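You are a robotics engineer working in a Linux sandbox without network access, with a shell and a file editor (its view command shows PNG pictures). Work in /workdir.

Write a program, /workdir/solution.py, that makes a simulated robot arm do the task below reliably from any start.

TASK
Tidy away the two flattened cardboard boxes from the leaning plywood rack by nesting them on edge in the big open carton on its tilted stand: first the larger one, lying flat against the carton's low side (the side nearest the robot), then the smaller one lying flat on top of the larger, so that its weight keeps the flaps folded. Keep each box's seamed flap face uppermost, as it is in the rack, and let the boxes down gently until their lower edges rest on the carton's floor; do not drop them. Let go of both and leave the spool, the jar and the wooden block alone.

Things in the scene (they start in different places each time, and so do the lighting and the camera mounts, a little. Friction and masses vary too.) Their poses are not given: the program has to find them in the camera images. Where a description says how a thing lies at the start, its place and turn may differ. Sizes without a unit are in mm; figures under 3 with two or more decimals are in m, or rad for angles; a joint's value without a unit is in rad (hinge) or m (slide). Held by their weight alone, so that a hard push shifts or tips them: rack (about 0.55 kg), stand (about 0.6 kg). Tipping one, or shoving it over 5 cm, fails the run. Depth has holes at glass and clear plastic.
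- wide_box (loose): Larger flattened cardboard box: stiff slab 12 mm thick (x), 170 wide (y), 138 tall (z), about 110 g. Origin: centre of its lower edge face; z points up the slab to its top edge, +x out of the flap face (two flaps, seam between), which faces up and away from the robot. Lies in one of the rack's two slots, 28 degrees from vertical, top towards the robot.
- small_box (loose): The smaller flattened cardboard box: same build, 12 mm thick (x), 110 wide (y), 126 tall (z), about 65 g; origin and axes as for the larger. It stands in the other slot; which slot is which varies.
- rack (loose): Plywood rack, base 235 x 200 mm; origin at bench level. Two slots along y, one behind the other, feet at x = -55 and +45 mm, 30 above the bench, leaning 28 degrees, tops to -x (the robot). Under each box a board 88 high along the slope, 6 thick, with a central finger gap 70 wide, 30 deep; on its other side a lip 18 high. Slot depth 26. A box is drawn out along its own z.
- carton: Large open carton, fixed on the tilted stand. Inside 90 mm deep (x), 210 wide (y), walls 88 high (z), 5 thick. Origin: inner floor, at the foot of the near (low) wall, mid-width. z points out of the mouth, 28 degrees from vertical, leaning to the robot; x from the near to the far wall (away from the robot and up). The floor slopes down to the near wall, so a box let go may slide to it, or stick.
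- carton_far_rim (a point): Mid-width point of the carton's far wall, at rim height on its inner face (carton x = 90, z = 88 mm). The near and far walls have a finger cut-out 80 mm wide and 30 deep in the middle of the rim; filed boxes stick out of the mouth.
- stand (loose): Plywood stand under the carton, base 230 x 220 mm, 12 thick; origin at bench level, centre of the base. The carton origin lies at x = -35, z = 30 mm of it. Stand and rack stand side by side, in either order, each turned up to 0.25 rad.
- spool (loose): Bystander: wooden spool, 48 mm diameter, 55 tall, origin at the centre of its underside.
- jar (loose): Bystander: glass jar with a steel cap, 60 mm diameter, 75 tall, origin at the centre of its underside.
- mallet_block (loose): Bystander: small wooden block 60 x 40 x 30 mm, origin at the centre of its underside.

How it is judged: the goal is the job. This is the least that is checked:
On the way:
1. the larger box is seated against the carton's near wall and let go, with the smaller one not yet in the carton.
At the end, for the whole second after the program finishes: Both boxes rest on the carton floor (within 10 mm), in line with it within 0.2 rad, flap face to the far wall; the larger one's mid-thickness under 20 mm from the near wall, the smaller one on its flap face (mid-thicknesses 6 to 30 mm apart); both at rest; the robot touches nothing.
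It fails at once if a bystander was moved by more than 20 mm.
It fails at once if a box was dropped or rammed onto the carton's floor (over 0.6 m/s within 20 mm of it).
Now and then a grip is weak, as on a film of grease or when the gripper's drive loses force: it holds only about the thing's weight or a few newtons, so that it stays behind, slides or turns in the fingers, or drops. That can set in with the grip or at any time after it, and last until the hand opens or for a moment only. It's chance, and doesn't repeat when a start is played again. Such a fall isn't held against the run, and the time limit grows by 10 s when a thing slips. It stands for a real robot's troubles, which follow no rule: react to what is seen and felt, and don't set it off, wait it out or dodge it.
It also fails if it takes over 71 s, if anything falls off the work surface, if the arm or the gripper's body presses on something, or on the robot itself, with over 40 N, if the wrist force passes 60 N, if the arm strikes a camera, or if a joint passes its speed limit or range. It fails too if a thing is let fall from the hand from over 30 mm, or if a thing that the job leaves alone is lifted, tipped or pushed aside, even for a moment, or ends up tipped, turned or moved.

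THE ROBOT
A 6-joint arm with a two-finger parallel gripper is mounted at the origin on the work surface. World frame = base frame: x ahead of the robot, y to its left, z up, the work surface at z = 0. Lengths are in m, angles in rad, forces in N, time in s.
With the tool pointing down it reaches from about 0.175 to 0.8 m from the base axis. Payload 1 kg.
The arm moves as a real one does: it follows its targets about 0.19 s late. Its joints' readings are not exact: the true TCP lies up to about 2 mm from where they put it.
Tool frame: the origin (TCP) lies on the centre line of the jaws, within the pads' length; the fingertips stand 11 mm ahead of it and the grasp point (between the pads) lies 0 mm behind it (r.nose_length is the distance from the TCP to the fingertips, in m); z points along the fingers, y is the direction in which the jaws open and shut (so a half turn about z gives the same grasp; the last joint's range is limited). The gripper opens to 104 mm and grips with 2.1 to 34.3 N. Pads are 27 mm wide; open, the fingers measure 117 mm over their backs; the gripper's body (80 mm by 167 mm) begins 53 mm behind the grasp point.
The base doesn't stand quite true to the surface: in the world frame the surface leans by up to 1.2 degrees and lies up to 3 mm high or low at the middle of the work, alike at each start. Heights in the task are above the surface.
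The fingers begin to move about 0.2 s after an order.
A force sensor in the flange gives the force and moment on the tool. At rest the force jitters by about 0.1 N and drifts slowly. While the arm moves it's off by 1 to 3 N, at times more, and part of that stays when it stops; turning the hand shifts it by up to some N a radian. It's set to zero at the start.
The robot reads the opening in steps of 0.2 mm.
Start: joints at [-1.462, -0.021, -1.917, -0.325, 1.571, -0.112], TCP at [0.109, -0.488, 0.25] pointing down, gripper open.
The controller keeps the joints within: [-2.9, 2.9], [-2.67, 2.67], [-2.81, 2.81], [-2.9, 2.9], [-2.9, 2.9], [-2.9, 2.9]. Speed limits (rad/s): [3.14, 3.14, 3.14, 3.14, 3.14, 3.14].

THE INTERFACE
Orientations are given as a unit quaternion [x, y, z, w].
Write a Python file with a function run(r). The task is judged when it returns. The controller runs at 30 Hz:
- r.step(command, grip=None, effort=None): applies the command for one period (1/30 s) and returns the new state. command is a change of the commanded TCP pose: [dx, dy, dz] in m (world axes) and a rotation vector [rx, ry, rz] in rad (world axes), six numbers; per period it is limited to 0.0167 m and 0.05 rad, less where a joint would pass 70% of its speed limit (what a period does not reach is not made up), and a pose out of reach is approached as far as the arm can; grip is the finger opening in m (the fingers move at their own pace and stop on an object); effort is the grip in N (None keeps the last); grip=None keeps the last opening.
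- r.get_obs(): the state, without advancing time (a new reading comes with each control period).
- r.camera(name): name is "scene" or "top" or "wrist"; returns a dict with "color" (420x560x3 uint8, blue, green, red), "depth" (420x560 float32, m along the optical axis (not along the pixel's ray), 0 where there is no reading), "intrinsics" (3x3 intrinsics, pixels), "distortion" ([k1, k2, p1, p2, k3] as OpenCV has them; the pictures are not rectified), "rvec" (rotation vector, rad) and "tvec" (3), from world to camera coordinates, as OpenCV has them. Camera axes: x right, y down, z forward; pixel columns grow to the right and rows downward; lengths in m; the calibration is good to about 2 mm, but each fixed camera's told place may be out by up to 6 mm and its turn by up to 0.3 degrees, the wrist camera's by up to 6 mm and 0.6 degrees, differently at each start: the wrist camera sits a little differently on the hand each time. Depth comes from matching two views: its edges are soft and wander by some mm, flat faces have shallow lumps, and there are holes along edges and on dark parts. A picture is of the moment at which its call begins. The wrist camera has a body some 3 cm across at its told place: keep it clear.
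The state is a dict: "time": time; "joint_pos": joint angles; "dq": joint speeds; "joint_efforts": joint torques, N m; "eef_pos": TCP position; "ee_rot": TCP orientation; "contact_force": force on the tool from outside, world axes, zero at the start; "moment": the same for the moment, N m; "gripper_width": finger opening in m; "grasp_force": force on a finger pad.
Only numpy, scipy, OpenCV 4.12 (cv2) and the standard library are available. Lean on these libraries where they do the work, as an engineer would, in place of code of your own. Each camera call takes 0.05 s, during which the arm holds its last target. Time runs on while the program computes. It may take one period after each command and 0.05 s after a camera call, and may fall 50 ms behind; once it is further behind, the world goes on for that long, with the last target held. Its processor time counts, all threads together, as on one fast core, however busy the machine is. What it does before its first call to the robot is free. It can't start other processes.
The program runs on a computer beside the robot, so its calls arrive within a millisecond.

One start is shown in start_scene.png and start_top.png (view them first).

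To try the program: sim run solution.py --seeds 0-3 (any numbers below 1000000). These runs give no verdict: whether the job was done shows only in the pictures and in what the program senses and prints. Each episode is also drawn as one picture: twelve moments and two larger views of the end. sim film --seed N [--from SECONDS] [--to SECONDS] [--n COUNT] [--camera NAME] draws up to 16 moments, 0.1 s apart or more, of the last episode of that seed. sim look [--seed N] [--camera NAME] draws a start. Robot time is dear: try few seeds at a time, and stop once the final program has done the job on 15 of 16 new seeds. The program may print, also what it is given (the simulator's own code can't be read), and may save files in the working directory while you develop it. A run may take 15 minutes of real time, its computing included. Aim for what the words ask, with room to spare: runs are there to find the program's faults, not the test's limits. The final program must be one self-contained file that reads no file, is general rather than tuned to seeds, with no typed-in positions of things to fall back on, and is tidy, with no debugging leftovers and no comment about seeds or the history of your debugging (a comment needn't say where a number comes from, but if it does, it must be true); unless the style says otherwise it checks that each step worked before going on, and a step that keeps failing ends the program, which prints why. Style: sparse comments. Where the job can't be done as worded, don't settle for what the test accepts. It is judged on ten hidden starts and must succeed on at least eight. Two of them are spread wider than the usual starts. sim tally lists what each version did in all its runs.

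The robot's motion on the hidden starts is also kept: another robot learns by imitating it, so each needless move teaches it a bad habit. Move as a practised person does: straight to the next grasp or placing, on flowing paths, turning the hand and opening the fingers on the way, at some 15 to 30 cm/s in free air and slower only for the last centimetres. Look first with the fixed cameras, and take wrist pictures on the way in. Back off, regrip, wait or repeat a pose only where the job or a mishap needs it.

View /workdir/start_scene.png

View /workdir/start_top.png

```bash
cd /workdir; ls -la; sim --help; sim run --help; sim look --help; sim film --help; nproc; python3 -c "import matplotlib; print('mpl')"
```

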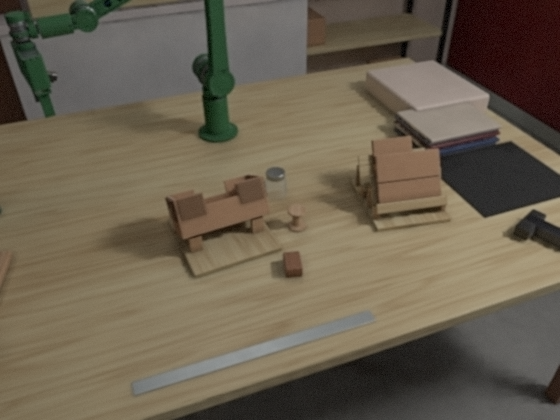

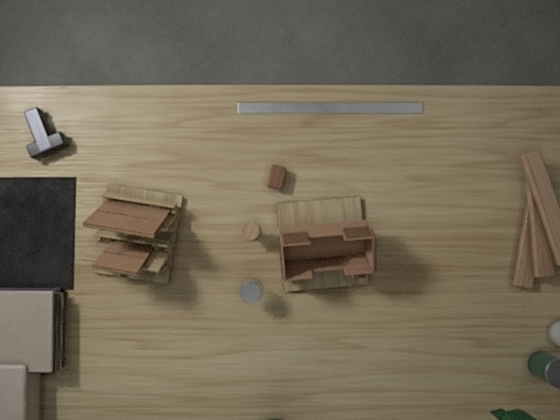

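```text
total 600
drwxr-xr-x  3 agent agent   4096 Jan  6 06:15 .
drwxr-xr-x 23 root  root    4096 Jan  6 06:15 ..
drwxr-xr-x  2 agent agent   4096 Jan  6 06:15 pics
-rw-r--r--  1 agent agent 295923 Jan  1  1970 start_scene.png
-rw-r--r--  1 agent agent 302986 Jan  1  1970 start_top.png
usage: sim [-h] {run,look,film,tally} ...

positional arguments:
  {run,look,film,tally}

options:
  -h, --help            show this help message and exit
usage: sim run [-h] [--seeds SEEDS] [--film] program

positional arguments:
  program

options:
  -h, --help     show this help message and exit
  --seeds SEEDS
  --film
usage: sim look [-h] [--seed SEED] [--camera CAMERA]

options:
  -h, --help       show this help message and exit
  --seed SEED
  --camera CAMERA
usage: sim film [-h] [--seed SEED] [--from START] [--to STOP] [--n N]
                [--camera CAMERA]

options:
  -h, --help       show this help message and exit
  --seed SEED
  --from START
  --to STOP
  --n N
  --camera CAMERA
4
Traceback (most recent call last):
  File "<string>", line 1, in <module>
    import matplotlib; print('mpl')
    ^^^^^^^^^^^^^^^^^
ModuleNotFoundError: No module named 'matplotlib'
```

```bash
cd /workdir; mkdir -p data; cat > grab.py <<'E'
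import numpy as np, pickle, time, os
def run(r):
    d={n:r.camera(n) for n in ("scene","top","wrist")}
    d['obs']=r.get_obs()
    k=len(os.listdir('data'))
    pickle.dump(d,open(f'data/g{time.time():.3f}.pkl','wb'))
    np.set_printoptions(precision=4,suppress=True)
    print(d['obs'], r.nose_length, [a for a in dir(r) if a[0]!='_'])
    import cv2
    for n in ("scene","top","wrist"):
        c=d[n];R=cv2.Rodrigues(np.array(c['rvec']))[0]
        print(n,-R.T@np.array(c['tvec']),R,c['intrinsics'],c['distortion'])
E
time sim run grab.py --seeds 0-7 | head -120; ls data pics
```

```text
seed 0: ran (1.51 s, 0.06 s of it while the program computed)
  peaks (forces smoothed over 0.04 s; joint_speed as a share of its limit): {'wrist_N': 0.01, 'joint_speed': 0.0}
  printed:
    {'time': 0.15, 'joint_pos': array([-1.4597, -0.0206, -1.9165, -0.3201,  1.5724, -0.1118]), 'dq': array([-0.0009, -0.0004, -0.0008,  0.0004, -0.001 , -0.0002]), 'joint_efforts': array([ -0.0345, -10.4501,  10.1442,  -1.8407,   0.0442,   0.0431]), 'eef_pos': array([ 0.1107, -0.4866,  0.2487]), 'ee_rot': array([ 0.7814, -0.6241, -0.0012, -0.0024]), 'contact_force': array([ 0.0183,  0.0468, -0.0495]), 'moment': array([-0.002 ,  0.006 , -0.0084]), 'grasp_force': 0.0, 'gripper_width': 0.10368000000000001} 0.011 ['PlanningError', 'camera', 'get_obs', 'nose_length', 'step']
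    scene [ 1.4789 -0.3353  0.8622] [[ 0.3264  0.9451  0.0152]
     [ 0.5927 -0.1921 -0.7822]
     [-0.7363  0.2643 -0.6229]] [[509.7635   0.     276.8718]
     [  0.     509.7635 208.5611]
     [  0.       0.       1.    ]] [-0.0308  0.      0.      0.      0.    ]
    top [ 0.5004 -0.0396  1.2462] [[-0.0073 -0.9999 -0.009 ]
     [-0.9963  0.0081 -0.0851]
     [ 0.0851  0.0083 -0.9963]] [[473.1494   0.     284.3141]
     [  0.     473.1494 213.2165]
     [  0.       0.       1.    ]] [-0.0293  0.      0.      0.      0.    ]
    wrist [ 0.1084 -0.5693  0.385 ] [[-0.9753 -0.2208 -0.0018]
     [-0.211   0.9297  0.302 ]
     [-0.065   0.2949 -0.9533]] [[336.6361   0.     287.8248]
     [  0.     336.6361 213.9366]
     [  0.       0.       1.    ]] [-0.0781  0.      0.      0.      0.    ]
seed 1: ran (1.45 s)
  peaks (forces smoothed over 0.04 s; joint_speed as a share of its limit): {'wrist_N': 0.01, 'joint_speed': 0.0}
  printed:
    {'time': 0.15, 'joint_pos': array([-1.4597, -0.0206, -1.9165, -0.3201,  1.5724, -0.1118]), 'dq': array([-0.0004,  0.    ,  0.0002, -0.0012, -0.0009, -0.    ]), 'joint_efforts': array([  0.0123, -10.3815,  10.2122,  -1.8228,   0.0286,  -0.0439]), 'eef_pos': array([ 0.1107, -0.4866,  0.2487]), 'ee_rot': array([ 0.7814, -0.6241, -0.0012, -0.0023]), 'contact_force': array([ 0.0464, -0.0149,  0.0122]), 'moment': array([-0.002 , -0.0059,  0.0105]), 'grasp_force': 0.0, 'gripper_width': 0.10368000000000001} 0.011 ['PlanningError', 'camera', 'get_obs', 'nose_length', 'step']
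    scene [ 1.4817 -0.3563  0.8236] [[ 0.3509  0.9362  0.0186]
     [ 0.5692 -0.1974 -0.7982]
     [-0.7436  0.2907 -0.6021]] [[509.7635   0.     276.8718]
     [  0.     509.7635 208.5611]
     [  0.       0.       1.    ]] [-0.0308  0.      0.      0.      0.    ]
    top [ 0.4829 -0.0292  1.2674] [[-0.0201 -0.9997 -0.0137]
     [-0.9953  0.0213 -0.0945]
     [ 0.0948  0.0117 -0.9954]] [[473.1494   0.     284.3141]
     [  0.     473.1494 213.2165]
     [  0.       0.       1.    ]] [-0.0293  0.      0.      0.      0.    ]
    wrist [ 0.1084 -0.5693  0.385 ] [[-0.9753 -0.2208 -0.0018]
     [-0.211   0.9297  0.302 ]
     [-0.065   0.2949 -0.9533]] [[336.6361   0.     287.8248]
     [  0.     336.6361 213.9366]
     [  0.       0.       1.    ]] [-0.0781  0.      0.      0.      0.    ]
seed 2: ran (1.51 s, 0.06 s of it while the program computed)
  peaks (forces smoothed over 0.04 s; joint_speed as a share of its limit): {'wrist_N': 0.01, 'joint_speed': 0.0}
  printed:
    {'time': 0.2083, 'joint_pos': array([-1.4597, -0.0206, -1.9165, -0.3201,  1.5724, -0.1118]), 'dq': array([ 0.0021,  0.0001, -0.0012,  0.0011,  0.    ,  0.0007]), 'joint_efforts': array([ -0.1005, -10.3904,  10.0766,  -1.8382,   0.0326,   0.0003]), 'eef_pos': array([ 0.1107, -0.4866,  0.2487]), 'ee_rot': array([ 0.7814, -0.6241, -0.0012, -0.0023]), 'contact_force': array([-0.0388, -0.1273, -0.0662]), 'moment': array([-0.0023, -0.0151,  0.0087]), 'grasp_force': 0.0, 'gripper_width': 0.10368000000000001} 0.011 ['PlanningError', 'camera', 'get_obs', 'nose_length', 'step']
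    scene [ 1.4982 -0.329   0.848 ] [[ 0.3224  0.9466 -0.0073]
     [ 0.5852 -0.2054 -0.7844]
     [-0.744   0.2486 -0.6202]] [[509.7635   0.     276.8718]
     [  0.     509.7635 208.5611]
     [  0.       0.       1.    ]] [-0.0308  0.      0.      0.      0.    ]
    top [ 0.4943 -0.0124  1.2729] [[ 0.0146 -0.9998  0.0149]
     [-0.9958 -0.0159 -0.0901]
     [ 0.0903 -0.0136 -0.9958]] [[473.1494   0.     284.3141]
     [  0.     473.1494 213.2165]
     [  0.       0.       1.    ]] [-0.0293  0.      0.      0.      0.    ]
    wrist [ 0.1084 -0.5693  0.385 ] [[-0.9753 -0.2208 -0.0018]
     [-0.211   0.9297  0.3019]
     [-0.065   0.2949 -0.9533]] [[336.6361   0.     287.8248]
     [  0.     336.6361 213.9366]
     [  0.       0.       1.    ]] [-0.0781  0.      0.      0.      0.    ]
seed 3: ran (1.45 s)
  peaks (forces smoothed over 0.04 s; joint_speed as a share of its limit): {'wrist_N': 0.01, 'joint_speed': 0.0}
  printed:
    {'time': 0.15, 'joint_pos': array([-1.4597, -0.0206, -1.9165, -0.3201,  1.5724, -0.1119]), 'dq': array([-0.0005, -0.0006, -0.0007, -0.    , -0.0001,  0.0005]), 'joint_efforts': array([  0.0279, -10.3614,  10.2206,  -1.8365,  -0.0053,   0.0056]), 'eef_pos': array([ 0.1107, -0.4866,  0.2487]), 'ee_rot': array([ 0.7814, -0.6241, -0.0012, -0.0024]), 'contact_force': array([-0.0745, -0.0595, -0.0958]), 'moment': array([-0.0016,  0.0005, -0.0121]), 'grasp_force': 0.0, 'gripper_width': 0.10368000000000001} 0.011 ['PlanningError', 'camera', 'get_obs', 'nose_length', 'step']
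    scene [ 1.4974 -0.3444  0.8491] [[ 0.3268  0.9451  0.0047]
     [ 0.5878 -0.1994 -0.7841]
     [-0.7401  0.259  -0.6206]] [[509.7635   0.     276.8718]
     [  0.     509.7635 208.5611]
     [  0.       0.       1.    ]] [-0.0308  0.      0.      0.      0.    ]
    top [ 0.5073 -0.0292  1.2736] [[ 0.0234 -0.9995 -0.0198]
     [-0.9979 -0.0222 -0.0605]
     [ 0.06    0.0212 -0.998 ]] [[473.1494   0.     284.3141]
     [  0.     473.1494 213.2165]
     [  0.       0.       1.    ]] [-0.0293  0.      0.      0.      0.    ]
    wrist [ 0.1084 -0.5693  0.385 ] [[-0.9753 -0.2208 -0.0018]
     [-0.211   0.9297  0.302 ]
     [-0.065   0.2949 -0.9533]] [[336.6361   0.     287.8248]
     [  0.     336.6361 213.9366]
     [  0.       0.       1.    ]] [-0.0781  0.      0.      0.      0.    ]
seed 4: ran (1.45 s)
  peaks (forces smoothed over 0.04 s; joint_speed as a share of its limit): {'wrist_N': 0.01, 'joint_speed': 0.0}
  printed:
    {'time': 0.15, 'joint_pos': array([-1.4597, -0.0206, -1.9165, -0.3201,  1.5724, -0.1119]), 'dq': array([-0.0003, -0.0005,  0.0005,  0.0001,  0.0004, -0.0004]), 'joint_efforts': array([ -0.0532, -10.2982,  10.1631,  -1.8339,  -0.0575,  -0.056 ]), 'eef_pos': array([ 0.1107, -0.4866,  0.2487]), 'ee_rot': array([ 0.7814, -0.6241, -0.0012, -0.0024]), 'contact_force': array([ 0.1896, -0.0701,  0.1234]), 'moment': array([-0.0047, -0.0051,  0.005 ]), 'grasp_force': 0.0, 'gripper_width': 0.10368000000000001} 0.011 ['PlanningError', 'camera', 'get_obs', 'nose_length', 'step']
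    scene [ 1.495  -0.3193  0.8491] [[ 0.3258  0.9454  0.002 ]
     [ 0.5699 -0.1947 -0.7983]
     [-0.7543  0.2612 -0.6023]] [[509.7635   0.     276.8718]
     [  0.     509.7635 208.5611]
     [  0.       0.       1.    ]] [-0.0308  0.      0.      0.      0.    ]
    top [ 0.4839 -0.0424  1.2706] [[ 0.012  -0.9996 -0.0259]
     [-0.9951 -0.0094 -0.0983]
     [ 0.0981  0.0269 -0.9948]] [[473.1494   0.     284.3141]
     [  0.     473.1494 213.2165]
     [  0.       0.       1.    ]] [-0.0293  0.      0.      0.      0.    ]
    wrist [ 0.1084 -0.5693  0.385 ] [[-0.9753 -0.2208 -0.0018]
     [-0.211   0.9297  0.302 ]
     [-0.065   0.2949 -0.9533]] [[336.6361   0.     287.8248]
     [  0.     336.6361 213.9366]
     [  0.       0.       1.    ]] [-0.0781  0.      0.      0.      0.    ]
seed 5: ran (1.45 s)
  peaks (forces smoothed over 0.04 s; joint_speed as a share of its limit): {'wrist_N': 0.01, 'joint_speed': 0.0}
  printed:
    {'time': 0.15, 'joint_pos': array([-1.4597, -0.0206, -1.9165, -0.3201,  1.5724, -0.1118]), 'dq': array([ 0.0003, -0.0006,  0.0005, -0.001 , -0.0003,  0.0008]), 'joint_efforts': array([ -0.0932, -10.4308,  10.1833,  -1.8088,   0.0911,  -0.0373]), 'eef_pos': array([ 0.1107, -0.4866,  0.2487]), 'ee_rot': array([ 0.7814, -0.6241, -0.0012, -0.0024]), 'contact_force': array([-0.1317, -0.1979,  0.0716]), 'moment': array([-0.0086, -0.0066, -0.0033]), 'grasp_force': 0.0, 'gripper_width': 0.10368000000000001} 0.011 ['PlanningError', 'camera', 'get_obs', 'nose_length', 'step']
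    scene [ 1.4852 -0.3473  0.8479] [[ 0.3248  0.9454  0.0265]
     [ 0.5886 -0.1801 -0.7881]
     [-0.7403  0.2716 -0.615 ]] [[509.7635   0.     276.8718]
     [  0.     509.7635 208.5611]
     [  0.       0.       1.    ]] [-0.0308  0.      0.      0.      0.    ]
    top [ 0.4928 -0.0173  1.2586] [[-0.0162 -0.9998  0.0064]
     [-0.9966  0.0156 -0.0803]
     [ 0.0802 -0.0076 -0.9967]] [[473.1494   0.     284.3141]
     [  0.     473.1494 213.2165]
     [  0.       0.       1.    ]] [-0.0293  0.      0.      0.      0.    ]
    wrist [ 0.1084 -0.5693  0.385 ] [[-0.9753 -0.2208 -0.0018]
     [-0.211   0.9297  0.302 ]
     [-0.065   0.2949 -0.9533]] [[336.6361   0.     287.8248]
     [  0.     336.6361 213.9366]
     [  0.       0.       1.    ]] [-0.0781  0.      0.      0.      0.    ]
seed 6: ran (1.45 s)
  peaks (forces smoothed over 0.04 s; joint_speed as a share of its limit): {'wrist_N': 0.01, 'joint_speed': 0.0}
  printed:
    {'time': 0.15, 'joint_pos': array([-1.4597, -0.0206, -1.9165, -0.3201,  1.5724, -0.1118]), 'dq': array([ 0.0006, -0.0009,  0.0003, -0.0002, -0.0003,  0.0016]), 'joint_efforts': array([ -0.045 , -10.4445,  10.2098,  -1.8822,  -0.0548,  -0.0945]), 'eef_pos': array([ 0.1107, -0.4866,  0.2487]), 'ee_rot': array([ 0.7814, -0.6241, -0.0012, -0.0024]), 'contact_force': array([ 0.102 , -0.0501, -0.0764]), 'moment': array([-0.0031, -0.0032,  0.0042]), 'grasp_force': 0.0, 'gripper_width': 0.10368000000000001} 0.011 ['PlanningError', 'camera', 'get_obs', 'nose_length', 'step']
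    scene [ 1.4806 -0.341   0.8547] [[ 0.3398  0.9404  0.0134]
     [ 0.5848 -0.2001 -0.7861]
data:
g1799216198.479.pkl
g1799216199.453.pkl
g1799216199.650.pkl
g1799216199.699.pkl
g1799216208.399.pkl
g1799216210.544.pkl
g1799216210.667.pkl
g1799216210.807.pkl

pics:

real	0m29.736s
user	0m0.042s
sys	0m0.014s
```

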